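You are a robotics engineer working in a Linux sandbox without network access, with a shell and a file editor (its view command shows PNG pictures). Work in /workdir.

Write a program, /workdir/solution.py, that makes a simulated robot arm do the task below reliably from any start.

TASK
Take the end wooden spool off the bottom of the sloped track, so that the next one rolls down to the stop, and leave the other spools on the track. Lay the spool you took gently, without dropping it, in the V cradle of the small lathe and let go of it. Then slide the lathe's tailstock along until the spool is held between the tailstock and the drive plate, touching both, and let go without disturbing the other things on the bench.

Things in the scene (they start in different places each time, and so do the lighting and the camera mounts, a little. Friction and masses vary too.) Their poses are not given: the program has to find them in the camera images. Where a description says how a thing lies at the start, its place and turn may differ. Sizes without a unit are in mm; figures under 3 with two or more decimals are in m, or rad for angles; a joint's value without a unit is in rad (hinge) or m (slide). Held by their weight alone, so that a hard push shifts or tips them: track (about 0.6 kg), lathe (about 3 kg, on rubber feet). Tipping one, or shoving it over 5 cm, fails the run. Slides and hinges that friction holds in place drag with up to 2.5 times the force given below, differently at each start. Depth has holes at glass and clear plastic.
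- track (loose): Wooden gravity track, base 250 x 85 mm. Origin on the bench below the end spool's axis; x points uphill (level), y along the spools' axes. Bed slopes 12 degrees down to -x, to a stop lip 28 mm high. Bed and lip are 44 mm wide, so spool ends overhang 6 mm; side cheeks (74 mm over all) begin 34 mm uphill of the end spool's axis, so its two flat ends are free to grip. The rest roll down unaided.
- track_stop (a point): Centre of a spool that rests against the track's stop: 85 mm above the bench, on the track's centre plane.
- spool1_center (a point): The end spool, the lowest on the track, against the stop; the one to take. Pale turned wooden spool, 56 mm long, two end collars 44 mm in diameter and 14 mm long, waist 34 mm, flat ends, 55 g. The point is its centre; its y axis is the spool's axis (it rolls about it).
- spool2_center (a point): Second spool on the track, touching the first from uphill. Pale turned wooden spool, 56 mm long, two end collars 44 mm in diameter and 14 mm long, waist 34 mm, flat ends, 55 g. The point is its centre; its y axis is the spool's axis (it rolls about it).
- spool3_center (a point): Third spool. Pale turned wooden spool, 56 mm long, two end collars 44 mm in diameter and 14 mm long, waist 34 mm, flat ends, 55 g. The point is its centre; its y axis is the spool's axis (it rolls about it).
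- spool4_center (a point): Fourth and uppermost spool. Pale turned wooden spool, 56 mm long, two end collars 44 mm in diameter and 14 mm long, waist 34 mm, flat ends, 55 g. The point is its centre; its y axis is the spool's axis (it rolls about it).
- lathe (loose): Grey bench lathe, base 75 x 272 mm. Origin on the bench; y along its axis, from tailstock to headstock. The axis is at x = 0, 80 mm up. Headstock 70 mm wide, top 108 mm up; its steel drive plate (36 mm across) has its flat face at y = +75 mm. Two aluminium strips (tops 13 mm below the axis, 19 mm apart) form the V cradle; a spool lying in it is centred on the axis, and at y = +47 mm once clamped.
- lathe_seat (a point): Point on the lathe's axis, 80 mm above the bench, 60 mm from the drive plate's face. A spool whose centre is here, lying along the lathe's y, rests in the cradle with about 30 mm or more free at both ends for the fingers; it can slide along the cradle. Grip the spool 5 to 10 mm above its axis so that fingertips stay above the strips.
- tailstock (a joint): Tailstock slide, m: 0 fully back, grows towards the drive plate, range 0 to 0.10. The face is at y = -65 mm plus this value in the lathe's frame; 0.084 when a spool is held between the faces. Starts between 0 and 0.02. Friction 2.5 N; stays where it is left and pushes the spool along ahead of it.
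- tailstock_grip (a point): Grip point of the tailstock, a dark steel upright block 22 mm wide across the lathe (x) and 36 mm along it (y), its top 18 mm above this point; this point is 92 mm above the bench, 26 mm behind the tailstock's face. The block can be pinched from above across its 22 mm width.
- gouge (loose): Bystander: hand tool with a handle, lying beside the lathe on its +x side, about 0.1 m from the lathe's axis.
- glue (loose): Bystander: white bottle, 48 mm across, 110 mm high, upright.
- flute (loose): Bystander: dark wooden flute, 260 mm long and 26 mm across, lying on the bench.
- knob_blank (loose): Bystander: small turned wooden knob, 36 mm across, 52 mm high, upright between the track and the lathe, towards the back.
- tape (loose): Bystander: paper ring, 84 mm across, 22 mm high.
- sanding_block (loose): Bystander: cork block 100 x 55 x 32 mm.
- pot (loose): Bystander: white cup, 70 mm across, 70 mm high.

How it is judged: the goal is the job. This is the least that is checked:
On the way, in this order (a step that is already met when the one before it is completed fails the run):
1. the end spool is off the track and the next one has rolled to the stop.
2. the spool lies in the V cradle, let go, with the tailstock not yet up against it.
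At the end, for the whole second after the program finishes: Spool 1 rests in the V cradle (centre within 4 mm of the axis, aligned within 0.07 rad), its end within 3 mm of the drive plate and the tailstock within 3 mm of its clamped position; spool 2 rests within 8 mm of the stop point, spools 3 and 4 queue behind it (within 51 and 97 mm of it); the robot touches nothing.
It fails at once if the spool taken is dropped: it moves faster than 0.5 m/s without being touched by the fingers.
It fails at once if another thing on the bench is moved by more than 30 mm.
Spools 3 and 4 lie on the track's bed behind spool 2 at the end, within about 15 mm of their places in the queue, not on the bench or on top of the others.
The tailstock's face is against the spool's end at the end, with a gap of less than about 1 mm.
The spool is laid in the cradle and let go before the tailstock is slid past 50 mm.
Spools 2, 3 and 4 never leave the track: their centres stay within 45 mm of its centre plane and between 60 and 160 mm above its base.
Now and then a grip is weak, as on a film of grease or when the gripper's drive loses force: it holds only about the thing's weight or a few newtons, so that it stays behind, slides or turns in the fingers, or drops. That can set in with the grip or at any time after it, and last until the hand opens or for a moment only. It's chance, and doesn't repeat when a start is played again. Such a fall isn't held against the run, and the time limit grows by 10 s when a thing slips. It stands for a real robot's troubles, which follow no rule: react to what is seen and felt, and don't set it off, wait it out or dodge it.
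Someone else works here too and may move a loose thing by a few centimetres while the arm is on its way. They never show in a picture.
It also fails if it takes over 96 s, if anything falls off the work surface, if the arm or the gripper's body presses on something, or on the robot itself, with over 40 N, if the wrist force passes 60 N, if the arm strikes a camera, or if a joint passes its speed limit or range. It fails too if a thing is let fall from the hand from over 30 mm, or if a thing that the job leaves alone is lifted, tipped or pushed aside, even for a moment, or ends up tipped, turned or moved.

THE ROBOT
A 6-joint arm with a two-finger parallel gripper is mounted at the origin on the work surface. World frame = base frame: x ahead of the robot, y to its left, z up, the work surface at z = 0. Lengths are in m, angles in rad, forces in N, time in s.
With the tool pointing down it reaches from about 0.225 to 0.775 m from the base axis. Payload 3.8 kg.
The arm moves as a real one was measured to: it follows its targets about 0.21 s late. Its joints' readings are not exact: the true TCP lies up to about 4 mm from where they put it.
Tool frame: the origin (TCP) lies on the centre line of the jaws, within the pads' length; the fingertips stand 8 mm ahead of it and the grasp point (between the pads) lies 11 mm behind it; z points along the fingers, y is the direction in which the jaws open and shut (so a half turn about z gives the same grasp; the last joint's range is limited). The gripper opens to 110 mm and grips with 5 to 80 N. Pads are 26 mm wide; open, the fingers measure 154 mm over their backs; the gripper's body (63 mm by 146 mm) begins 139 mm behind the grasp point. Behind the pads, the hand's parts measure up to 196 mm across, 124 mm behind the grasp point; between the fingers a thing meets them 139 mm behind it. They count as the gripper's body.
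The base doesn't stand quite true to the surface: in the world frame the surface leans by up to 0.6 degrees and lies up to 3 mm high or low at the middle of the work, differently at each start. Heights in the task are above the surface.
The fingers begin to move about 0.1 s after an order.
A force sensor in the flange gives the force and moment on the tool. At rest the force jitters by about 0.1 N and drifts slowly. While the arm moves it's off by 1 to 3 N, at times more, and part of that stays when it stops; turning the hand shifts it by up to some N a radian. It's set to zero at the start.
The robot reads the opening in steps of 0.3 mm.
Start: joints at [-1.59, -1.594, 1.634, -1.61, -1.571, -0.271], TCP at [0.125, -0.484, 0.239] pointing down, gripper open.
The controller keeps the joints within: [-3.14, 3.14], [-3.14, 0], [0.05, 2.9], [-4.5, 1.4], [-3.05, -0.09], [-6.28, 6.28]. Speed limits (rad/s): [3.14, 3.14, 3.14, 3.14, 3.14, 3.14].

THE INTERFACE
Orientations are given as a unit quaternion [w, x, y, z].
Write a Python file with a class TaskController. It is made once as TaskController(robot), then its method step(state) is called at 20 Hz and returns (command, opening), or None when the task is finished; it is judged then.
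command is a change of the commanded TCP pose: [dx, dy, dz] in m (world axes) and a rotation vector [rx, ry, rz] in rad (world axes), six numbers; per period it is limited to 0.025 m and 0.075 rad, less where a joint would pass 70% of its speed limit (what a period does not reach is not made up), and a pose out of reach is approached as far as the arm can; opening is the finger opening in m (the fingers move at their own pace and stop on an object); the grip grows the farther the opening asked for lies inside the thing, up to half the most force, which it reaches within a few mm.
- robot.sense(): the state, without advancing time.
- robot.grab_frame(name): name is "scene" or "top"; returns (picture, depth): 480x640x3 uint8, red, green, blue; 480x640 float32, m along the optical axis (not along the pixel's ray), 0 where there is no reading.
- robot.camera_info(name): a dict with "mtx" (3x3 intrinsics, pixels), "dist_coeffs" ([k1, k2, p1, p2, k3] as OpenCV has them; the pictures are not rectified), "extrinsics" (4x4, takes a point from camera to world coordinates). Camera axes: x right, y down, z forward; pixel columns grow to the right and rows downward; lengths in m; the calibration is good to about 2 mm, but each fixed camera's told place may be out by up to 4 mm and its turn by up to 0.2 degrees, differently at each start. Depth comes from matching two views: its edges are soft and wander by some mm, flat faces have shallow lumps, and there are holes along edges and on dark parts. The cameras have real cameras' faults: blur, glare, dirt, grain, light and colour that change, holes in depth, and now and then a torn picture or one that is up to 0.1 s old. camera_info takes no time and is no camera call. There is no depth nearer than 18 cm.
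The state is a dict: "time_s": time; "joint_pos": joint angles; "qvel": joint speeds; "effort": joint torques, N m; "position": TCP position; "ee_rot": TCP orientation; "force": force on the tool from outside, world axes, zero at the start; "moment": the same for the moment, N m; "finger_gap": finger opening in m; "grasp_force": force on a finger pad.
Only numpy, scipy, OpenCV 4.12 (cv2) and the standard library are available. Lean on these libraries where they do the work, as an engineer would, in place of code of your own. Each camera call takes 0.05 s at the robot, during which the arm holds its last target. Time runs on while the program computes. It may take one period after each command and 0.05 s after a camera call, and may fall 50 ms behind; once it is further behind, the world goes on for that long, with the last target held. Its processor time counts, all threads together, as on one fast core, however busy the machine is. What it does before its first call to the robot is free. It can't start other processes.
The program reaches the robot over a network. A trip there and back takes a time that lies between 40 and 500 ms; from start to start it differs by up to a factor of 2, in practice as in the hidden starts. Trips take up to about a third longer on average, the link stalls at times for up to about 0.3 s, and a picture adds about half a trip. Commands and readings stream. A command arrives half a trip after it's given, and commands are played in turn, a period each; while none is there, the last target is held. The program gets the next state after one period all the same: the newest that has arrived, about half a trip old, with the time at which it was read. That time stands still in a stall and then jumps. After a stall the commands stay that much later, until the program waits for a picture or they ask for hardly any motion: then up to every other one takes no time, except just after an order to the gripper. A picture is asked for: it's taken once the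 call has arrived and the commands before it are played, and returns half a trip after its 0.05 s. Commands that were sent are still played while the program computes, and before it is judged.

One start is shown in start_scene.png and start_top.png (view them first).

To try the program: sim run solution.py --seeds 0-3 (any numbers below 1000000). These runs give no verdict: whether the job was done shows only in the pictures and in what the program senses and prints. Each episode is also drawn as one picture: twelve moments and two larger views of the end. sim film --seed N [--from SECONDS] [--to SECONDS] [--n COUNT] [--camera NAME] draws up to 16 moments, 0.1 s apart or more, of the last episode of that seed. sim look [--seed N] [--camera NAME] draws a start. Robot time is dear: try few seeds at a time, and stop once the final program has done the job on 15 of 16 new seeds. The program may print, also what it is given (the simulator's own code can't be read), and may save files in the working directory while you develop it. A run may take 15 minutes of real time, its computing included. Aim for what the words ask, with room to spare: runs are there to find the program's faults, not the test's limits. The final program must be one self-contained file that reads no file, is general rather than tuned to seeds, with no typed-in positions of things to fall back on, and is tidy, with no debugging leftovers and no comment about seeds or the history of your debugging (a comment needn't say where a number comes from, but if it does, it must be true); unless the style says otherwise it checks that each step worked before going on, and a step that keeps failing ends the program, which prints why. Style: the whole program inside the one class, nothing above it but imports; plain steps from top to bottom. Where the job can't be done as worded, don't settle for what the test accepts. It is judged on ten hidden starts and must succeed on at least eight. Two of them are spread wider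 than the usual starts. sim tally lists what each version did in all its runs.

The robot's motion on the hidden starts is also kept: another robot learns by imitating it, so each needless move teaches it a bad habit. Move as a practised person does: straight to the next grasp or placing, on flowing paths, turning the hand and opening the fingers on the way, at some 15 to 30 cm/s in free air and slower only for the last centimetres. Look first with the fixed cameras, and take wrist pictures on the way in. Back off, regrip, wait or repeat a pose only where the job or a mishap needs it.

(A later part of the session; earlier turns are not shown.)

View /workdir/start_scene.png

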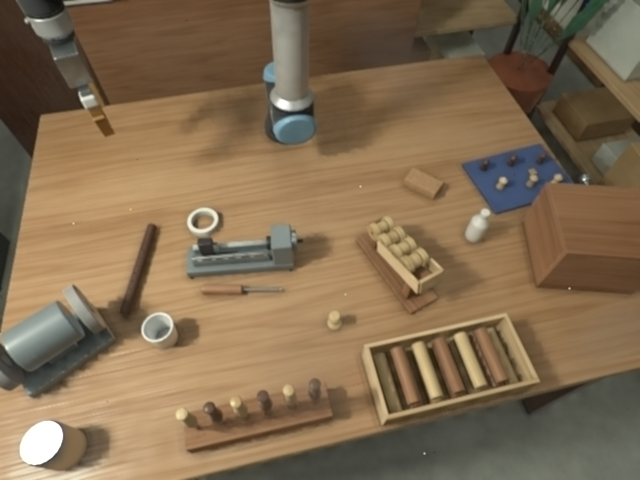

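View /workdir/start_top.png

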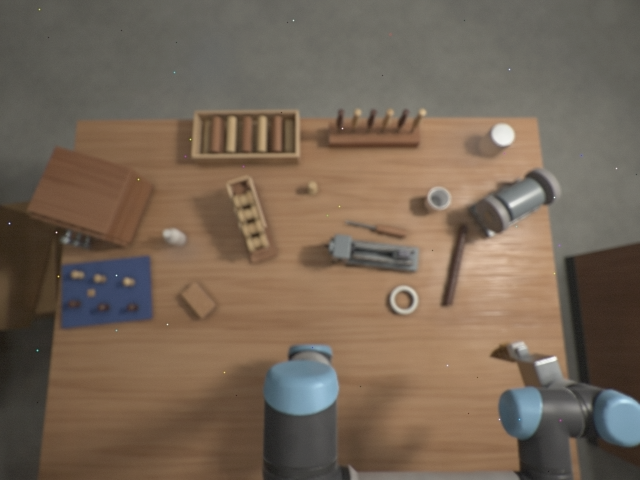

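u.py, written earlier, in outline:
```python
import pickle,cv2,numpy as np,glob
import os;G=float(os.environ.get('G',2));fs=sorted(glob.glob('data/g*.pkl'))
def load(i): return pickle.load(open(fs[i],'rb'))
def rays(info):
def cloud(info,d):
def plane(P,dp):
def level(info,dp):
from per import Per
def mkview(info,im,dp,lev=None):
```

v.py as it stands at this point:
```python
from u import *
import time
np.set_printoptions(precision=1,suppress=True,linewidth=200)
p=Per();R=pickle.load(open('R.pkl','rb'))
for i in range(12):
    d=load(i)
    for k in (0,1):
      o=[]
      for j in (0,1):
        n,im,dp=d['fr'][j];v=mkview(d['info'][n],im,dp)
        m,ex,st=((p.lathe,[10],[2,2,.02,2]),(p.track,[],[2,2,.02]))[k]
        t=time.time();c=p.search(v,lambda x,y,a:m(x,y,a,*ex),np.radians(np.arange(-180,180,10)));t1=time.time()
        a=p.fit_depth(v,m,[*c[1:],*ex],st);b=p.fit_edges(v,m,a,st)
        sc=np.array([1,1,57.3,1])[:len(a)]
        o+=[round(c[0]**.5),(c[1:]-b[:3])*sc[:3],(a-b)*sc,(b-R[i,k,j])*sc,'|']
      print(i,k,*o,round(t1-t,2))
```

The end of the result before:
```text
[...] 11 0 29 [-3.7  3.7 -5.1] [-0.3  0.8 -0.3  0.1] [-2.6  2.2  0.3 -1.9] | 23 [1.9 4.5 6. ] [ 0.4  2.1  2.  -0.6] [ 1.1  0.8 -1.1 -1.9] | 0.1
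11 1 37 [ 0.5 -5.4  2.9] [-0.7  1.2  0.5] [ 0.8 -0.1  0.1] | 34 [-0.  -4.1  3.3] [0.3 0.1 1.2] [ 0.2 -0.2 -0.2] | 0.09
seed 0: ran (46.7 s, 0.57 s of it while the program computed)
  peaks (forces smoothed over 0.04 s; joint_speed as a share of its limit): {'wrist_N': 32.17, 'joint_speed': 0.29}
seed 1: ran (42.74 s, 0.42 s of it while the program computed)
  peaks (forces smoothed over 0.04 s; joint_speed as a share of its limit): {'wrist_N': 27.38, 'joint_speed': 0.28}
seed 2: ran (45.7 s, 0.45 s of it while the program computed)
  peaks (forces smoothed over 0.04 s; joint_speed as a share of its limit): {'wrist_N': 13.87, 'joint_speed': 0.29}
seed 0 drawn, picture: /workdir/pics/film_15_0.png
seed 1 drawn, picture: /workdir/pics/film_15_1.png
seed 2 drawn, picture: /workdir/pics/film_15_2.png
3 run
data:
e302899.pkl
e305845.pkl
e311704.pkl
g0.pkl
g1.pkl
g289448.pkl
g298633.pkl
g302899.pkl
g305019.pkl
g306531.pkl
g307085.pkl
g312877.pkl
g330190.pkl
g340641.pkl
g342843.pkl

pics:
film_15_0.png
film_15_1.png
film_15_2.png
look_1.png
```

View /workdir/pics/film_15_0.png

```bash
cd /workdir; cat > v.py <<'E'
from u import *
np.set_printoptions(precision=1,suppress=True,linewidth=200)
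p=Per();rows=[]
for f in sorted(glob.glob('data/e*.pkl')):
    d=pickle.load(open(f,'rb'));L=d['info']['L'];print(f)
    if '311704' in f or '305845' in f:
      last=None
      for i,l in enumerate(d['log']):
        if l['tag']!=last or l['tag'] in('close','touch','hold','pinch','hold2','rel2','rel') and i%3==0 or l['tag']=='slide' and i%5==0:
            print(l['tag'],round(l['time_s'],2),(l['cmd']-L[:3,3])@L[:3,:3],(l['position']*1000-l['cmd'])@L[:3,:3],'F',l['force']@L[:3,:3],round(l['open'],1),round(l['finger_gap']*1000,1),round(l['grasp_force'],1))
        last=l['tag']
    ims=[]
    for n,im,dp,st,tag,pos in d['pics']:
        if n=='scene' and tag in('hover','carry','hold','up','hold2'):
            v=mkview(d['info'][n],im,dp);c=p.project(v,pos[None]+[0,0,35])[0][0].astype(int)
            ims.append(cv2.resize(im[c[1]-70:c[1]+70,c[0]-50:c[0]+50,::-1],None,fx=4,fy=4,interpolation=cv2.INTER_CUBIC))
    rows.append(np.hstack(ims))
cv2.imwrite('o.png',np.vstack(rows))
E
python3 v.py
```

View /workdir/o.png

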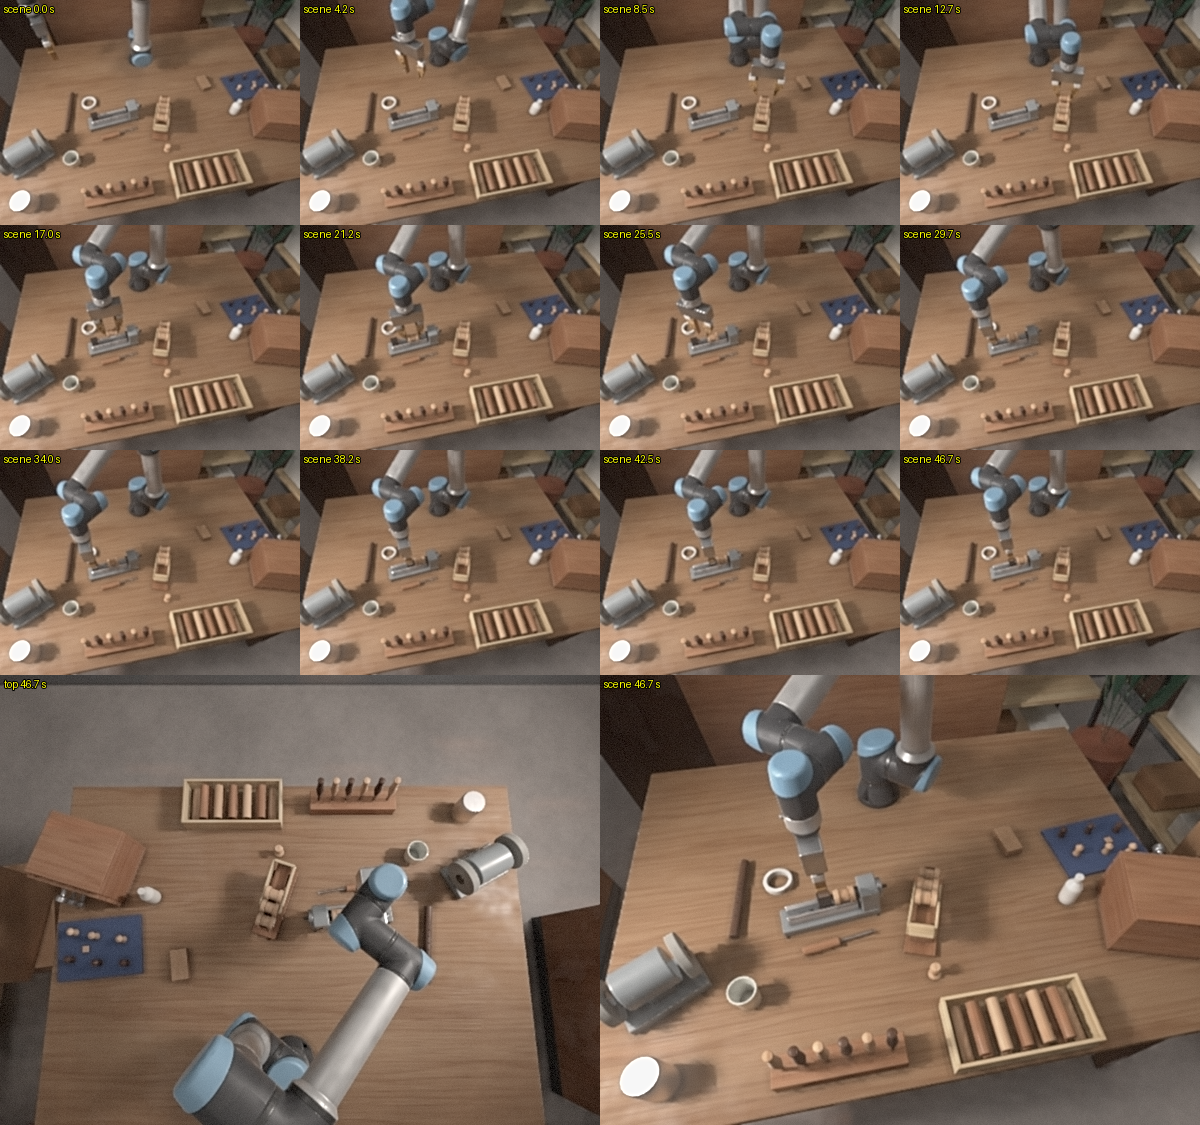

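```text
data/e302899.pkl
data/e305845.pkl
 0.0 [-338.7 -730.8  237.7] [0. 0. 0.] F [0. 0. 0.] 110 110.4 0.0
hover 1.03 [-338.5 -730.6  237.7] [-0.2 -0.2  0. ] F [ 0.  -0.1  0. ] 85 110.4 0.0
down 6.7 [  21.8 -340.5  149.8] [ 0.  -0.   0.2] F [0.9 8.9 0.2] 85 84.9 0.0
close 9.28 [  20.8 -340.7   88. ] [-0.  0.  0.] F [1.1 9.4 0.4] 45 85.1 0.0
close 9.32 [  20.8 -340.7   88. ] [-0.  0. -0.] F [1.  9.4 0.4] 45 85.1 0.0
close 9.44 [  20.8 -340.7   88. ] [ 0.  0. -0.] F [1.  9.3 0.4] 45 85.1 0.0
close 9.61 [  20.8 -340.7   88. ] [-0. -0. -0.] F [1.2 9.4 0.5] 45 62.0 0.0
close 9.75 [  20.8 -340.7   88. ] [0. 0. 0.] F [1.3 9.3 0.8] 45 54.1 40.0
close 9.93 [  20.8 -340.7   88. ] [0. 0. 0.] F [1.5 9.7 0.7] 45 54.1 40.0
close 10.07 [  20.8 -340.7   88. ] [0. 0. 0.] F [1.2 9.6 0.4] 45 54.1 40.0
close 10.23 [  20.8 -340.7   88. ] [0. 0. 0.] F [1.1 9.3 0.8] 45 54.1 40.0
close 10.38 [  20.8 -340.7   88. ] [0. 0. 0.] F [1.2 9.6 0.6] 45 54.1 40.0
close 10.52 [  20.8 -340.7   88. ] [0. 0. 0.] F [1.2 9.2 0.9] 45 54.1 40.0
close 10.67 [  20.8 -340.7   88. ] [0. 0. 0.] F [1.2 9.5 0.8] 45 54.1 40.0
lift 10.78 [  20.8 -340.7   88.4] [ 0.   0.  -0.4] F [1.3 9.7 0.4] 45 54.1 40.0
carry 12.14 [  16.9 -341.2  180. ] [  0.9  -0.3 -17.3] F [ 1.4  9.7 -0.9] 45 53.9 40.0
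lower 16.54 [  0.   11.4 128.5] [-0.  -0.   1.5] F [1.5 7.9 0.1] 45 53.9 40.0
touch 17.64 [ 0.  11.4 94.7] [-0.  -0.   0.4] F [ 2.1  8.  -0.3] 45 53.9 40.0
touch 17.81 [ 0.  11.4 94. ] [-0. -0.  1.] F [2.1 8.1 0.1] 45 53.9 40.0
touch 17.94 [ 0.  11.4 93.2] [-0.  -0.   1.7] F [2.1 8.1 0.1] 45 53.9 40.0
touch 18.1 [ 0.  11.4 92.5] [-0. -0.  2.] F [ 2.4  8.1 -0.1] 45 53.9 40.0
touch 18.25 [ 0.  11.4 91.8] [-0.1  0.   2.1] F [2.4 7.8 0.2] 45 53.9 40.0
touch 18.4 [ 0.  11.4 91. ] [-0.1 -0.   2.1] F [ 2.4  7.9 -0.2] 45 53.9 40.0
touch 18.54 [ 0.  11.4 90.3] [-0.  -0.   2.1] F [2.  8.  0.2] 45 53.9 40.0
touch 18.69 [ 0.  11.4 89.5] [-0.1  0.   2.1] F [ 2.5  7.8 -0.2] 45 53.9 40.0
touch 18.85 [ 0.1 11.4 88.8] [-0.  -0.   2.1] F [2.5 8.1 0.1] 45 53.9 40.0
touch 19.0 [ 0.1 11.4 88. ] [-0.1  0.   2.1] F [ 2.2  7.8 -0.2] 45 53.9 40.0
touch 19.15 [ 0.1 11.4 87.3] [-0.1 -0.   2.1] F [ 2.1  7.5 -0.4] 45 53.9 40.0
touch 19.28 [ 0.1 11.4 86.5] [-0.1 -0.   2.2] F [ 2.1  7.8 -0.2] 45 53.9 40.0
touch 19.45 [ 0.1 11.4 85.8] [-0.  -0.   2.1] F [2.3 7.3 0.1] 45 53.9 40.0
touch 19.56 [ 0.1 11.4 85. ] [-0.1 -0.   2.3] F [ 2.2  7.6 -0.2] 45 53.9 40.0
touch 19.75 [ 0.1 11.4 84.3] [-0.1 -0.   2.1] F [ 1.9  7.6 -0.1] 45 53.9 40.0
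touch 19.9 [ 0.1 11.4 83.5] [-0.1 -0.   2.1] F [ 1.9  7.8 -0.5] 45 53.9 40.0
touch 20.05 [ 0.1 11.4 82.8] [-0.1 -0.   2.1] F [ 1.8  7.9 -0.2] 45 53.9 40.0
touch 20.19 [ 0.1 11.4 82. ] [-0.1 -0.   2.2] F [ 1.8  7.9 -0.3] 45 53.9 40.0
hold 20.35 [ 0.1 11.4 81.5] [-0.1  0.   2.1] F [-1.8  6.5  7.2] 45 53.9 40.0
hold 20.47 [ 0.1 11.4 81.5] [-0.1  0.   1.9] F [-4.9  5.6 12.6] 45 53.9 40.0
hold 20.64 [ 0.1 11.4 81.5] [-0.1  0.1  1.4] F [-8.9  4.6 20.3] 45 53.9 40.0
hold 20.79 [ 0.1 11.4 81.5] [-0.1  0.1  1.3] F [-10.3   4.1  23.4] 45 53.9 40.0
hold 20.96 [ 0.1 11.4 81.5] [-0.   0.1  1.3] F [-10.8   3.8  23.7] 45 53.9 40.0
hold 21.07 [ 0.1 11.4 81.5] [-0.1  0.1  1.2] F [-10.9   3.9  24.2] 45 53.9 40.0
hold 21.23 [ 0.1 11.4 81.5] [-0.1  0.1  1.2] F [-11.    3.6  23.9] 45 53.9 40.0
rel 21.73 [ 0.1 11.4 81.5] [-0.1  0.1  1.2] F [-11.2   3.3  24.2] 64 53.9 40.0
rel 21.77 [ 0.1 11.4 81.5] [-0.1  0.1  1.2] F [-11.1   3.7  24.3] 64 53.9 40.0
rel 21.93 [ 0.1 11.4 81.5] [-0.1  0.1  1.2] F [-10.9   3.4  23.9] 64 53.9 40.0
rel 22.08 [ 0.1 11.4 81.5] [0.1 0.1 0.5] F [2.2 8.  0.1] 64 61.5 0.0
rel 22.21 [ 0.1 11.4 81.5] [-0.  0.  0.] F [2.2 7.9 0.4] 64 63.9 0.0
rel 22.39 [ 0.1 11.4 81.5] [-0.  0.  0.] F [2.2 7.8 0.5] 64 63.9 0.0
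rel 22.54 [ 0.1 11.4 81.5] [-0. -0.  0.] F [2.1 8.2 0.8] 64 63.9 0.0
rel 22.68 [ 0.1 11.4 81.5] [-0.  0.  0.] F [2.2 7.8 0.6] 64 63.9 0.0
up 22.73 [ 0.1 11.4 83.8] [-0.   0.  -2.3] F [2.  7.6 0.3] 64 63.9 0.0
down2 26.8 [  0.  -78.2 134.7] [-0.   0.   0.3] F [-1.8 -0.7  0.1] 50 50.0 0.0
pinch 29.22 [  0.  -78.2  94. ] [-0.  0.  0.] F [-1.4 -1.1  0.5] 34.0 34.0 0.0
pinch 29.23 [  0.  -78.2  94. ] [-0.  0. -0.] F [-1.8 -0.8  0.5] 33.8 34.0 0.0
pinch 29.41 [  0.  -78.2  94. ] [-0. -0.  0.] F [-1.6 -0.9  0.3] 33.0 34.0 0.0
pinch 29.55 [  0.  -78.2  94. ] [-0.  0. -0.] F [-1.5 -0.9  0.5] 32.2 33.7 0.0
pinch 29.66 [  0.  -78.2  94. ] [0. 0. 0.] F [-1.2 -1.   0.4] 31.5 33.5 0.0
pinch 29.86 [  0.  -78.2  94. ] [-0.  0.  0.] F [-1.2 -0.9  0.5] 30.8 32.4 0.0
pinch 30.01 [  0.  -78.2  94. ] [-0. -0.  0.] F [-1.4 -0.8  0.6] 30.0 31.6 0.0
pinch 30.13 [  0.  -78.2  94. ] [-0.  0. -0.] F [-1.3 -1.1  0. ] 29.2 31.0 0.0
pinch 30.31 [  0.  -78.2  94. ] [-0.  0.  0.] F [-1.7 -1.1  0.5] 28.5 30.2 0.0
pinch 30.46 [  0.  -78.2  94. ] [-0.  0.  0.] F [-1.6 -1.   0.3] 27.8 29.4 0.0
pinch 30.61 [  0.  -78.2  94. ] [-0. -0.  0.] F [-1.4 -0.7  0.6] 27.0 28.6 0.1
pinch 30.77 [  0.  -78.2  94. ] [ 0.1 -0.   0.1] F [ 0.2 -0.8 -0.9] 26.2 28.0 0.9
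pinch 30.91 [  0.2 -78.2  94. ] [ 0.1 -0.   0.1] F [ 2.7 -0.7 -1.7] 25.5 27.2 1.9
pinch 31.04 [  0.5 -78.2  94. ] [ 0.  -0.   0.1] F [ 4.  -0.7 -2.8] 24.8 26.7 2.8
pinch 31.2 [  0.8 -78.2  94. ] [-0.1 -0.   0.2] F [ 5.7 -0.2 -3.2] 24.0 25.8 3.5
pinch 31.36 [  1.3 -78.2  94. ] [-0.3 -0.   0.2] F [ 6.2 -0.6 -3.7] 23.2 25.0 3.9
pinch 31.52 [  1.8 -78.2  94. ] [-0.4 -0.1  0.2] F [ 6.6 -0.7 -3.5] 22.5 24.2 4.1
pinch 31.66 [  2.2 -78.2  94. ] [-0.5 -0.1  0.2] F [ 6.4 -1.  -4.1] 21.8 23.7 4.1
pinch 31.82 [  2.7 -78.2  94. ] [-0.5 -0.1  0.2] F [ 5.7 -0.8 -3.5] 21.0 22.8 3.9
pinch 31.96 [  3.1 -78.2  94. ] [-0.6 -0.1  0.2] F [ 5.4 -0.6 -3.5] 20.2 22.0 3.7
pinch 32.08 [  3.5 -78.2  94. ] [-0.7 -0.1  0.1] F [ 3.9 -0.8 -2.9] 19.5 21.5 7.3
pinch 32.24 [  3.6 -78.2  94. ] [-0.6 -0.1  0.1] F [ 0.7 -1.6 -0.5] 19.2 20.9 17.3
pinch 32.4 [  3.6 -78.2  94. ] [-0.4 -0.1  0.1] F [-2.3 -1.7  1.3] 19.2 20.4 26.2
pinch 32.56 [  3.6 -78.2  94. ] [-0.3 -0.1  0. ] F [-4.5 -1.9  3. ] 19.2 20.1 34.3
pinch 32.69 [  3.6 -78.2  94. ] [-0.2 -0.1  0. ] F [-5.3 -2.3  3.5] 19.2 20.1 34.3
pinch 32.84 [  3.6 -78.2  94. ] [-0.2 -0.1  0. ] F [-5.6 -2.   3.6] 19.2 20.1 34.3
pinch 33.02 [  3.6 -78.2  94. ] [-0.2 -0.1  0. ] F [-5.4 -2.3  3.9] 19.2 20.1 34.3
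pinch 33.15 [  3.6 -78.2  94. ] [-0.2 -0.1  0. ] F [-5.4 -2.1  4. ] 19.2 20.1 34.3
slide 33.58 [  3.6 -76.7  94. ] [-0.1 -1.6  0.1] F [-5.4 -1.9  3.8] 19.2 20.1 34.3
slide 33.83 [  3.2 -69.2  94. ] [ 0.2 -8.9  0. ] F [-5.6 -4.3  4.1] 19.2 20.1 34.3
slide 34.08 [  2.8 -61.7  94. ] [  0.5 -12.2   0.1] F [-4.  -6.5  2.7] 19.2 20.1 34.4
slide 34.34 [  2.7 -54.2  94. ] [  0.5 -12.7   0.1] F [-1.6 -7.1  1.1] 19.2 20.1 34.4
slide 34.58 [  2.7 -46.7  94. ] [  0.3 -13.7   0.1] F [ 0.3 -6.8  0.6] 19.2 20.1 34.5
slide 34.84 [  3.  -39.2  94. ] [  0.1 -13.4   0.1] F [ 0.7 -7.2 -0.3] 19.2 20.1 34.5
slide 35.09 [  3.1 -31.7  94. ] [ -0.1 -13.3   0.1] F [-0.4 -6.7  0.9] 19.2 20.1 34.5
slide 35.33 [  3.2 -24.2  94. ] [ -0.1 -14.2   0. ] F [-1.8 -7.   1.8] 19.2 20.1 34.4
slide 35.58 [  3.1 -16.7  94. ] [  0.1 -14.    0. ] F [-3.5 -7.   2.7] 19.2 20.1 34.4
slide 35.84 [  2.9 -13.1  94. ] [ 0.2 -9.9  0. ] F [-3.2 -6.4  2.4] 19.2 20.1 34.4
slide 36.08 [  2.7 -12.1  94. ] [ 0.3 -4.4  0. ] F [-2.3 -6.5  2.2] 19.2 20.1 34.4
slide 36.28 [  2.6 -11.1  94. ] [ 0.3 -3.   0. ] F [-1.6 -6.5  1.1] 19.2 20.1 34.4
slide 36.58 [  2.7 -10.1  94. ] [ 0.2 -2.5  0. ] F [-0.1 -6.8  0.3] 19.2 20.1 34.5
slide 36.83 [ 2.9 -9.1 94. ] [ 0.1 -2.5  0. ] F [-0.3 -6.9  0.4] 19.2 20.1 34.5
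slide 37.04 [ 3.  -8.1 94. ] [-0.  -2.6  0. ] F [-0.6 -7.   0.8] 19.2 20.1 34.5
slide 37.33 [ 3.  -7.1 94. ] [-0.  -2.7  0. ] F [-2.  -9.2  2.1] 19.2 20.1 34.5
hold2 37.57 [ 2.9 -6.3 94. ] [ 0.1 -3.2 -0. ] F [ -3.6 -14.6   3.8] 19.2 20.1 34.6
hold2 37.72 [ 2.9 -6.3 94. ] [ 0.1 -3.  -0. ] F [ -4.1 -17.7   4.5] 19.2 20.1 34.7
hold2 37.88 [ 2.9 -6.3 94. ] [ 0.2 -2.8 -0. ] F [ -4.8 -21.6   5.2] 19.2 20.1 34.8
hold2 38.04 [ 2.9 -6.3 94. ] [ 0.2 -2.3 -0. ] F [ -3.9 -18.9   4.3] 19.2 20.1 34.7
hold2 38.17 [ 2.9 -6.3 94. ] [ 0.2 -2.3 -0. ] F [ -3.1 -18.5   4.1] 19.2 20.1 34.7
hold2 38.33 [ 2.9 -6.3 94. ] [ 0.2 -2.2 -0. ] F [ -3.5 -18.5   4.2] 19.2 20.1 34.7
hold2 38.49 [ 2.9 -6.3 94. ] [ 0.2 -2.2 -0. ] F [ -3.2 -18.6   4. ] 19.2 20.1 34.7
rel2 38.92 [ 2.9 -6.3 94. ] [ 0.2 -2.2 -0.1] F [ -3.4 -18.7   4. ] 45 20.1 34.7
rel2 38.92 [ 2.9 -6.3 94. ] [ 0.2 -2.2 -0.1] F [ -3.4 -18.7   4. ] 45 20.1 34.7
rel2 38.92 [ 2.9 -6.3 94. ] [ 0.2 -2.2 -0.1] F [ -3.4 -18.7   4. ] 45 20.1 34.7
rel2 39.3 [ 2.9 -6.3 94. ] [ 0.2 -2.2 -0. ] F [ -3.5 -18.7   4.5] 45 20.1 34.7
rel2 39.42 [ 2.9 -6.3 94. ] [ 0.1 -0.9 -0. ] F [-1.9 -0.5  0.2] 45 29.1 0.0
rel2 39.57 [ 2.9 -6.3 94. ] [ 0. -0.  0.] F [-2.  -1.1  0.2] 45 44.3 0.0
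rel2 39.74 [ 2.9 -6.3 94. ] [-0. -0.  0.] F [-2.  -1.3  0.2] 45 44.9 0.0
rel2 39.85 [ 2.9 -6.3 94. ] [-0. -0. -0.] F [-1.6 -1.1 -0. ] 45 44.9 0.0
rel2 40.04 [  2.8  -6.2 109.8] [  0.1  -0.  -15.8] F [-1.8 -1.4  0.1] 45 44.9 0.0
rel2 40.18 [  2.6  -6.2 136.2] [  0.3  -0.1 -42.1] F [-1.8 -1.3 -0.4] 45 44.9 0.0
rel2 40.33 [  2.5  -6.2 144. ] [  0.3  -0.1 -44.7] F [-1.6 -1.  -0.2] 45 44.9 0.0
rel2 40.5 [  2.5  -6.2 144. ] [  0.3  -0.  -27.6] F [-1.4 -0.9 -0.6] 45 44.9 0.0
rel2 40.59 [  2.5  -6.2 144. ] [  0.5   0.1 -15.6] F [-1.5 -1.2 -0.2] 45 44.9 0.0
rel2 40.8 [  2.5  -6.2 144. ] [ 0.2  0.  -2.6] F [-1.6 -0.7  0.1] 45 44.9 0.0
rel2 40.94 [  2.5  -6.2 144. ] [ 0.1  0.  -0.7] F [-1.6 -0.9  0.3] 45 44.9 0.0
data/e311704.pkl
 0.0 [-369.7 -227.7  240. ] [0. 0. 0.] F [0. 0. 0.] 110 110.4 0.0
hover 1.2 [-369.6 -227.5  240. ] [-0.1 -0.2  0. ] F [ 0.1  0.1 -0.2] 85 110.4 0.0
down 7.78 [  6.4 294.3 149.8] [ 0.  -0.   0.2] F [-9.8 -1.9  0. ] 85 84.9 0.0
close 10.43 [  5.5 294.7  88. ] [ 0. -0.  0.] F [-9.4 -2.3  0.5] 45 84.9 0.0
close 10.49 [  5.5 294.7  88. ] [ 0. -0.  0.] F [-9.8 -2.4  0.3] 45 84.9 0.0
close 10.67 [  5.5 294.7  88. ] [ 0. -0.  0.] F [-9.5 -2.1  0.5] 45 84.9 0.0
close 10.82 [  5.5 294.7  88. ] [ 0. -0.  0.] F [-9.7 -1.9  1.1] 45 53.9 40.0
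close 10.97 [  5.5 294.7  88. ] [0. 0. 0.] F [-9.8 -2.4  0.9] 45 53.9 40.0
close 11.1 [  5.5 294.7  88. ] [ 0. -0.  0.] F [-9.8 -2.4  0.9] 45 53.9 40.0
close 11.28 [  5.5 294.7  88. ] [0. 0. 0.] F [-10.1  -2.    0.8] 45 53.9 40.0
close 11.4 [  5.5 294.7  88. ] [0. 0. 0.] F [-10.   -2.2   1.2] 45 53.9 40.0
close 11.57 [  5.5 294.7  88. ] [0. 0. 0.] F [-9.8 -2.   1. ] 45 53.9 40.0
close 11.72 [  5.5 294.7  88. ] [0. 0. 0.] F [-10.   -2.    0.7] 45 53.9 40.0
close 11.88 [  5.5 294.7  88. ] [0. 0. 0.] F [-9.9 -2.2  0.8] 45 53.9 40.0
lift 11.92 [  5.5 294.7  88.4] [ 0.  -0.  -0.4] F [-9.8 -2.2  0.9] 45 53.9 40.0
carry 13.25 [  1.9 295.9 180. ] [  1.1   0.  -22. ] F [-9.6 -1.8 -0.9] 45 53.9 40.0
lower 17.17 [  0.    4.9 128.5] [-0.   0.   1.5] F [-12.3  -5.3  -0.1] 45 53.9 40.0
touch 18.27 [ 0.   4.9 94.7] [-0.   0.   0.4] F [-12.2  -5.1  -0.4] 45 53.9 40.0
touch 18.35 [ 0.   4.9 94.2] [-0.   0.   0.8] F [-12.1  -5.4  -0.3] 45 53.9 40.0
touch 18.5 [ 0.   4.9 93.5] [-0.   0.   1.5] F [-12.3  -5.7  -0. ] 45 53.9 40.0
touch 18.68 [ 0.   4.9 92.7] [-0.  0.  2.] F [-12.   -5.4  -0.1] 45 53.9 40.0
touch 18.81 [ 0.   4.9 92. ] [-0.   0.   2.2] F [-12.   -5.2   0. ] 45 53.9 40.0
touch 18.96 [ 0.   4.9 91.2] [-0.   0.   2.3] F [-12.1  -5.6  -0.1] 45 53.9 40.0
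touch 19.12 [ 0.   4.9 90.5] [-0.   0.   2.3] F [-12.   -5.4   0.1] 45 53.9 40.0
touch 19.27 [ 0.   4.9 89.7] [-0.   0.   2.3] F [-12.4  -5.3  -0.2] 45 53.9 40.0
touch 19.43 [ 0.   4.9 89. ] [-0.   0.   2.3] F [-12.2  -5.2  -0.3] 45 53.9 40.0
touch 19.56 [ 0.   4.9 88.2] [-0.   0.   2.4] F [-11.9  -5.4  -0. ] 45 53.9 40.0
touch 19.73 [ 0.   4.8 87.5] [-0.   0.   2.2] F [-12.1  -5.2   0.3] 45 53.9 40.0
touch 19.88 [ 0.   4.8 86.7] [-0.   0.   2.2] F [-12.3  -5.1  -0. ] 45 53.9 40.0
touch 20.03 [ 0.   4.8 86. ] [-0.   0.   2.2] F [-12.1  -5.3  -0.1] 45 53.9 40.0
touch 20.18 [ 0.   4.8 85.2] [-0.   0.   2.3] F [-11.8  -5.2   0.3] 45 53.9 40.0
touch 20.32 [ 0.   4.8 84.5] [-0.   0.   2.3] F [-12.1  -5.3   0.1] 45 53.9 40.0
touch 20.48 [ 0.   4.8 83.8] [-0.   0.   2.3] F [-12.   -5.4  -0.1] 45 53.9 40.0
touch 20.63 [ 0.   4.8 83. ] [-0.   0.   2.2] F [-11.9  -5.6  -0.4] 45 53.9 40.0
touch 20.76 [ 0.   4.8 82.3] [-0.   0.   2.4] F [-11.5  -5.3   0.3] 45 53.9 40.0
touch 20.89 [ 0.   4.8 81.5] [ 0.2 -0.1  2.7] F [-10.6  -5.4   2.7] 45 53.9 40.0
hold 20.98 [ 0.   4.8 81.5] [ 0.3 -0.1  2.5] F [-12.8  -3.6   9.4] 45 53.9 40.0
hold 21.08 [ 0.   4.8 81.5] [ 0.4 -0.2  2.3] F [-14.9  -1.9  15.1] 45 53.9 40.0
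hold 21.23 [ 0.   4.8 81.5] [ 0.5 -0.3  2. ] F [-17.    0.1  22.8] 45 53.9 40.0
hold 21.33 [ 0.   4.8 81.5] [ 0.5 -0.3  1.8] F [-18.5   1.9  27.6] 45 53.9 40.0
hold 21.52 [ 0.   4.8 81.5] [ 0.6 -0.3  1.7] F [-19.7   2.9  30.1] 45 53.9 40.0
hold 21.68 [ 0.   4.8 81.5] [ 0.6 -0.3  1.7] F [-20.    2.6  30.2] 45 53.9 40.0
hold 21.83 [ 0.   4.8 81.5] [ 0.6 -0.4  1.7] F [-20.    3.   30.6] 45 53.9 40.0
rel 22.48 [ 0.   4.8 81.5] [ 0.6 -0.3  1.7] F [-19.9   2.6  30.7] 64 53.9 40.0
rel 22.65 [ 0.   4.8 81.5] [ 0.6 -0.3  1.7] F [-20.    2.7  30.7] 64 53.9 40.0
rel 22.8 [ 0.   4.8 81.5] [ 0.3 -0.2  0.9] F [-12.3  -4.8  -0.2] 64 60.4 0.0
rel 22.95 [ 0.   4.8 81.5] [ 0. -0.  0.] F [-12.2  -4.9   0.5] 64 63.9 0.0
rel 23.07 [ 0.   4.8 81.5] [-0. -0.  0.] F [-12.5  -5.1   0.5] 64 63.9 0.0
rel 23.2 [ 0.   4.8 81.5] [ 0. -0. -0.] F [-12.3  -5.    0.6] 64 63.9 0.0
rel 23.4 [ 0.   4.8 81.5] [ 0.  0. -0.] F [-12.1  -5.1   0.6] 64 63.9 0.0
up 23.47 [ 0.   4.8 83.8] [-0.   0.  -2.3] F [-12.3  -5.2   0.4] 64 63.9 0.0
down2 27.62 [ -0.  -91.2 134.7] [-0.  -0.   0.3] F [ 1.5 -0.3 -0. ] 50 50.0 0.0
pinch 30.1 [ -0.  -91.2  94. ] [0. 0. 0.] F [ 1.4 -0.5  0.3] 34.0 34.0 0.0
pinch 30.15 [ -0.  -91.2  94. ] [ 0. -0.  0.] F [ 1.1 -0.7  0.2] 33.2 34.0 0.0
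pinch 30.4 [ -0.  -91.2  94. ] [ 0.  0. -0.] F [ 1.3 -0.4  0.3] 32.5 34.0 0.0
pinch 30.5 [ -0.  -91.2  94. ] [ 0. -0.  0.] F [ 1.4 -0.5  0.2] 31.8 34.0 0.0
pinch 30.63 [ -0.  -91.2  94. ] [ 0. -0.  0.] F [ 1.1 -0.7  0.2] 31.0 33.7 0.0
pinch 30.83 [ -0.  -91.2  94. ] [ 0. -0.  0.] F [ 1.5 -0.4  0.1] 30.2 32.6 0.0
pinch 30.98 [ -0.  -91.2  94. ] [-0.  0. -0.] F [ 1.4 -0.7  0.2] 29.5 31.8 0.0
pinch 31.15 [ -0.  -91.2  94. ] [ 0. -0.  0.] F [ 1.3 -0.6  0.4] 28.8 31.0 0.0
pinch 31.28 [ -0.  -91.2  94. ] [0. 0. 0.] F [ 1.2 -0.4  0.4] 28.0 30.5 0.0
pinch 31.42 [ -0.  -91.2  94. ] [-0. -0.  0.] F [ 1.6 -0.4  0.3] 27.2 29.6 0.0
pinch 31.56 [ -0.  -91.2  94. ] [ 0. -0.  0.] F [ 1.4 -0.4  0.4] 26.5 29.1 0.0
pinch 31.74 [ -0.  -91.2  94. ] [0. 0. 0.] F [ 1.3 -0.4  0.2] 25.8 28.0 0.0
pinch 31.82 [ -0.  -91.2  94. ] [ 0. -0.  0.] F [ 1.5 -0.5  0.4] 25.0 27.7 0.0
pinch 32.01 [ -0.  -91.2  94. ] [0. 0. 0.] F [ 1.3 -0.4  0.2] 24.2 26.7 0.1
pinch 32.19 [  0.  -91.2  94. ] [0.2 0.  0. ] F [ 3.1 -0.6 -0.4] 23.5 25.8 1.0
pinch 32.32 [  0.2 -91.2  94. ] [0.2 0.  0.1] F [ 5.  -1.1 -1.2] 22.8 25.3 1.8
pinch 32.48 [  0.4 -91.2  94. ] [0.1 0.  0.1] F [ 6.8 -1.1 -2. ] 22.0 24.5 2.8
pinch 32.64 [  0.8 -91.2  94. ] [-0.   0.   0.1] F [ 8.3 -1.9 -2.2] 21.2 23.7 3.6
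pinch 32.77 [  1.2 -91.2  94. ] [-0.3  0.   0.1] F [ 9.7 -1.7 -2.4] 20.5 23.1 4.1
pinch 32.94 [  1.7 -91.2  94. ] [-0.6  0.   0.1] F [ 9.  -1.7 -2.9] 19.8 22.3 4.1
pinch 33.08 [  2.  -91.2  94. ] [-0.7  0.   0.1] F [ 8.2 -1.8 -2.3] 19.2 21.5 7.0
pinch 33.24 [  2.  -91.2  94. ] [-0.5  0.   0.1] F [ 6.3 -1.2 -1.6] 19.2 20.9 16.1
pinch 33.38 [  2.  -91.2  94. ] [-0.4  0.   0.1] F [ 3.7 -0.6 -0.3] 19.2 20.4 24.1
pinch 33.52 [  2.  -91.2  94. ] [-0.2  0.   0. ] F [ 1.1 -0.   0.9] 19.2 20.1 34.7
pinch 33.69 [  2.  -91.2  94. ] [-0.1  0.   0. ] F [-0.3  0.4  1. ] 19.2 20.1 35.1
pinch 33.78 [  2.  -91.2  94. ] [-0.1  0.   0. ] F [-0.3  0.2  1.1] 19.2 20.1 35.1
pinch 33.99 [  2.  -91.2  94. ] [-0.1 -0.   0. ] F [-0.2 -0.   1.3] 19.2 20.1 35.1
slide 34.39 [  2.  -89.7  94. ] [-0.1 -1.5  0. ] F [-0.6  0.2  1.6] 19.2 20.1 35.1
slide 34.58 [  1.9 -85.2  94. ] [ 0. -6.  0.] F [-0.4 -0.   1.2] 19.2 20.1 35.1
slide 34.84 [  1.7 -77.7  94. ] [  0.2 -12.8   0.1] F [ 0.4 -3.3 -0.8] 19.2 20.1 35.2
slide 35.11 [  1.7 -70.2  94. ] [  0.1 -13.8   0. ] F [ 2.3 -3.7 -1.9] 19.2 20.1 35.2
slide 35.36 [  1.8 -62.7  94. ] [  0.  -13.9   0. ] F [ 2.2 -3.8 -1.9] 19.2 20.1 35.2
slide 35.58 [  1.9 -55.2  94. ] [ -0.1 -14.9  -0. ] F [ 2.2 -4.1 -2.4] 19.2 20.1 35.2
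slide 35.84 [  2.  -47.7  94. ] [ -0.2 -14.4  -0. ] F [ 1.5 -3.2 -2.6] 19.2 20.1 35.2
slide 36.1 [  2.  -40.2  94. ] [ -0.2 -14.2  -0.1] F [ 1.1 -3.8 -2.3] 19.2 20.1 35.3
slide 36.33 [  1.9 -32.7  94. ] [ -0.1 -14.9  -0.1] F [ 0.7 -4.  -3.1] 19.2 20.1 35.3
slide 36.58 [  1.9 -25.2  94. ] [ -0.1 -14.9  -0.1] F [ 0.6 -3.5 -3.1] 19.2 20.1 35.3
slide 36.85 [  1.8 -17.7  94. ] [ -0.1 -14.1  -0.1] F [ 0.7 -3.8 -3. ] 19.2 20.1 35.3
slide 37.08 [  1.8 -14.1  94. ] [ -0.1 -11.   -0.2] F [ 1.  -4.1 -3.8] 19.2 20.1 35.3
slide 37.34 [  1.8 -13.1  94. ] [-0.1 -4.2 -0.2] F [ 1.6 -3.5 -4.1] 19.2 20.1 35.3
slide 37.58 [  1.8 -12.1  94. ] [-0.2 -2.2 -0.2] F [ 1.5 -3.8 -4.4] 19.2 20.1 35.3
slide 37.8 [  1.9 -11.1  94. ] [-0.2 -2.2 -0.2] F [ 1.2 -3.6 -4.4] 19.2 20.1 35.3
slide 38.11 [  1.9 -10.1  94. ] [-0.2 -1.9 -0.2] F [ 0.8 -3.7 -4. ] 19.2 20.1 35.3
slide 38.29 [ 1.8 -9.1 94. ] [-0.2 -2.2 -0.2] F [ 1.2 -3.4 -4.3] 19.2 20.1 35.3
slide 38.6 [ 1.8 -8.1 94. ] [-0.2 -2.  -0.2] F [ 1.  -3.5 -4.5] 19.2 20.1 35.3
slide 38.81 [ 1.8 -7.1 94. ] [-0.2 -2.1 -0.2] F [ 1.2 -3.6 -4.5] 19.2 20.1 35.3
slide 39.09 [ 1.8 -6.1 94. ] [-0.2 -2.  -0.2] F [ 1.3 -3.2 -4.5] 19.2 20.1 35.4
slide 39.34 [ 1.9 -5.1 94. ] [-0.3 -2.7 -0.1] F [  2.6 -10.4  -8.3] 19.2 20.1 35.5
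slide 39.59 [ 2.  -4.1 94. ] [-0.4 -2.8 -0.1] F [  2.  -10.2  -8. ] 19.2 20.1 35.4
slide 39.83 [ 2.  -3.1 94. ] [-0.5 -2.8 -0.1] F [  1.6 -10.3  -7.8] 19.2 20.1 35.3
slide 40.09 [ 2.  -2.1 94. ] [-0.4 -2.8 -0.1] F [  0.9 -10.3  -8.1] 19.2 20.1 35.2
slide 40.36 [ 2.  -1.1 94. ] [-0.3 -2.8 -0.2] F [  1.1 -10.4  -7.8] 19.2 20.1 35.1
slide 40.6 [ 2.  -0.1 94. ] [-0.3 -2.8 -0.2] F [ 1.3 -9.9 -7.8] 19.2 20.1 35.1
slide 40.79 [ 2.   0.9 94. ] [-0.3 -3.  -0.2] F [  1.4 -10.1  -7.7] 19.2 20.1 35.0
slide 41.09 [ 2.   1.9 94. ] [-0.3 -2.8 -0.2] F [  1.1 -10.7  -7.6] 19.2 20.1 34.9
slide 41.34 [ 2.   2.9 94. ] [-0.3 -2.8 -0.2] F [  1.4 -10.2  -8.2] 19.2 20.1 34.9
hold2 41.44 [ 2.   3.1 94. ] [-0.3 -2.6 -0.2] F [  1.5 -10.1  -8.1] 19.2 20.1 34.9
hold2 41.55 [ 2.   3.1 94. ] [-0.3 -2.2 -0.2] F [  1.3 -10.1  -8.1] 19.2 20.1 34.9
hold2 41.67 [ 2.   3.1 94. ] [-0.4 -1.7 -0.2] F [  1.3 -10.5  -8.3] 19.2 20.1 34.8
hold2 41.83 [ 2.   3.1 94. ] [-0.3 -1.2 -0.2] F [  1.3 -10.3  -8.1] 19.2 20.1 34.8
hold2 42.0 [ 2.   3.1 94. ] [-0.3 -1.  -0.2] F [  1.4 -10.2  -7.8] 19.2 20.1 34.8
hold2 42.14 [ 2.   3.1 94. ] [-0.4 -1.  -0.2] F [  1.3 -10.2  -8.2] 19.2 20.1 34.8
hold2 42.27 [ 2.   3.1 94. ] [-0.3 -1.  -0.2] F [  1.4 -10.4  -8.2] 19.2 20.1 34.8
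rel2 42.78 [ 2.   3.1 94. ] [-0.3 -1.  -0.2] F [  1.5 -10.3  -8.1] 45 20.1 34.8
rel2 42.98 [ 2.   3.1 94. ] [-0.4 -1.  -0.2] F [  1.3 -10.5  -8.1] 45 20.1 34.8
rel2 43.15 [ 2.   3.1 94. ] [-0.2 -0.3 -0.1] F [ 1.7 -0.1 -0.2] 45 31.6 0.0
rel2 43.3 [ 2.   3.1 94. ] [-0. -0. -0.] F [ 1.4 -0.8  0.1] 45 44.3 0.0
rel2 43.43 [ 2.   3.1 94. ] [ 0. -0.  0.] F [ 1.6 -0.2 -0.3] 45 44.9 0.0
rel2 43.57 [ 2.   3.1 94. ] [ 0. -0. -0.] F [ 1.4 -0.7  0.1] 45 44.9 0.0
rel2 43.75 [ 2.   3.1 94. ] [-0.  0.  0.] F [ 1.  -0.5 -0.4] 45 44.9 0.0
rel2 43.88 [  2.    3.2 101.8] [ 0.  -0.  -7.8] F [ 1.5 -0.7 -0.2] 45 44.9 0.0
rel2 44.04 [  1.9   3.4 128.2] [  0.   -0.3 -34.2] F [ 1.4 -0.5 -0.1] 45 44.9 0.0
rel2 44.19 [  1.9   3.5 144. ] [  0.   -0.3 -49.9] F [ 1.7 -0.3 -0.5] 45 44.9 0.0
rel2 44.33 [  1.9   3.5 144. ] [ -0.1  -0.2 -45.1] F [ 0.8 -0.3 -1.6] 45 44.9 0.0
rel2 44.44 [  1.9   3.5 144. ] [  0.1  -0.3 -32. ] F [ 1.   1.6 -1.2] 45 44.9 0.0
rel2 44.64 [  1.9   3.5 144. ] [ 0.3 -0.4 -8.2] F [ 1.6 -1.1  0.3] 45 44.9 0.0
rel2 44.76 [  1.9   3.5 144. ] [ 0.2 -0.2 -2.9] F [ 1.  -0.4 -0.4] 45 44.9 0.0
```

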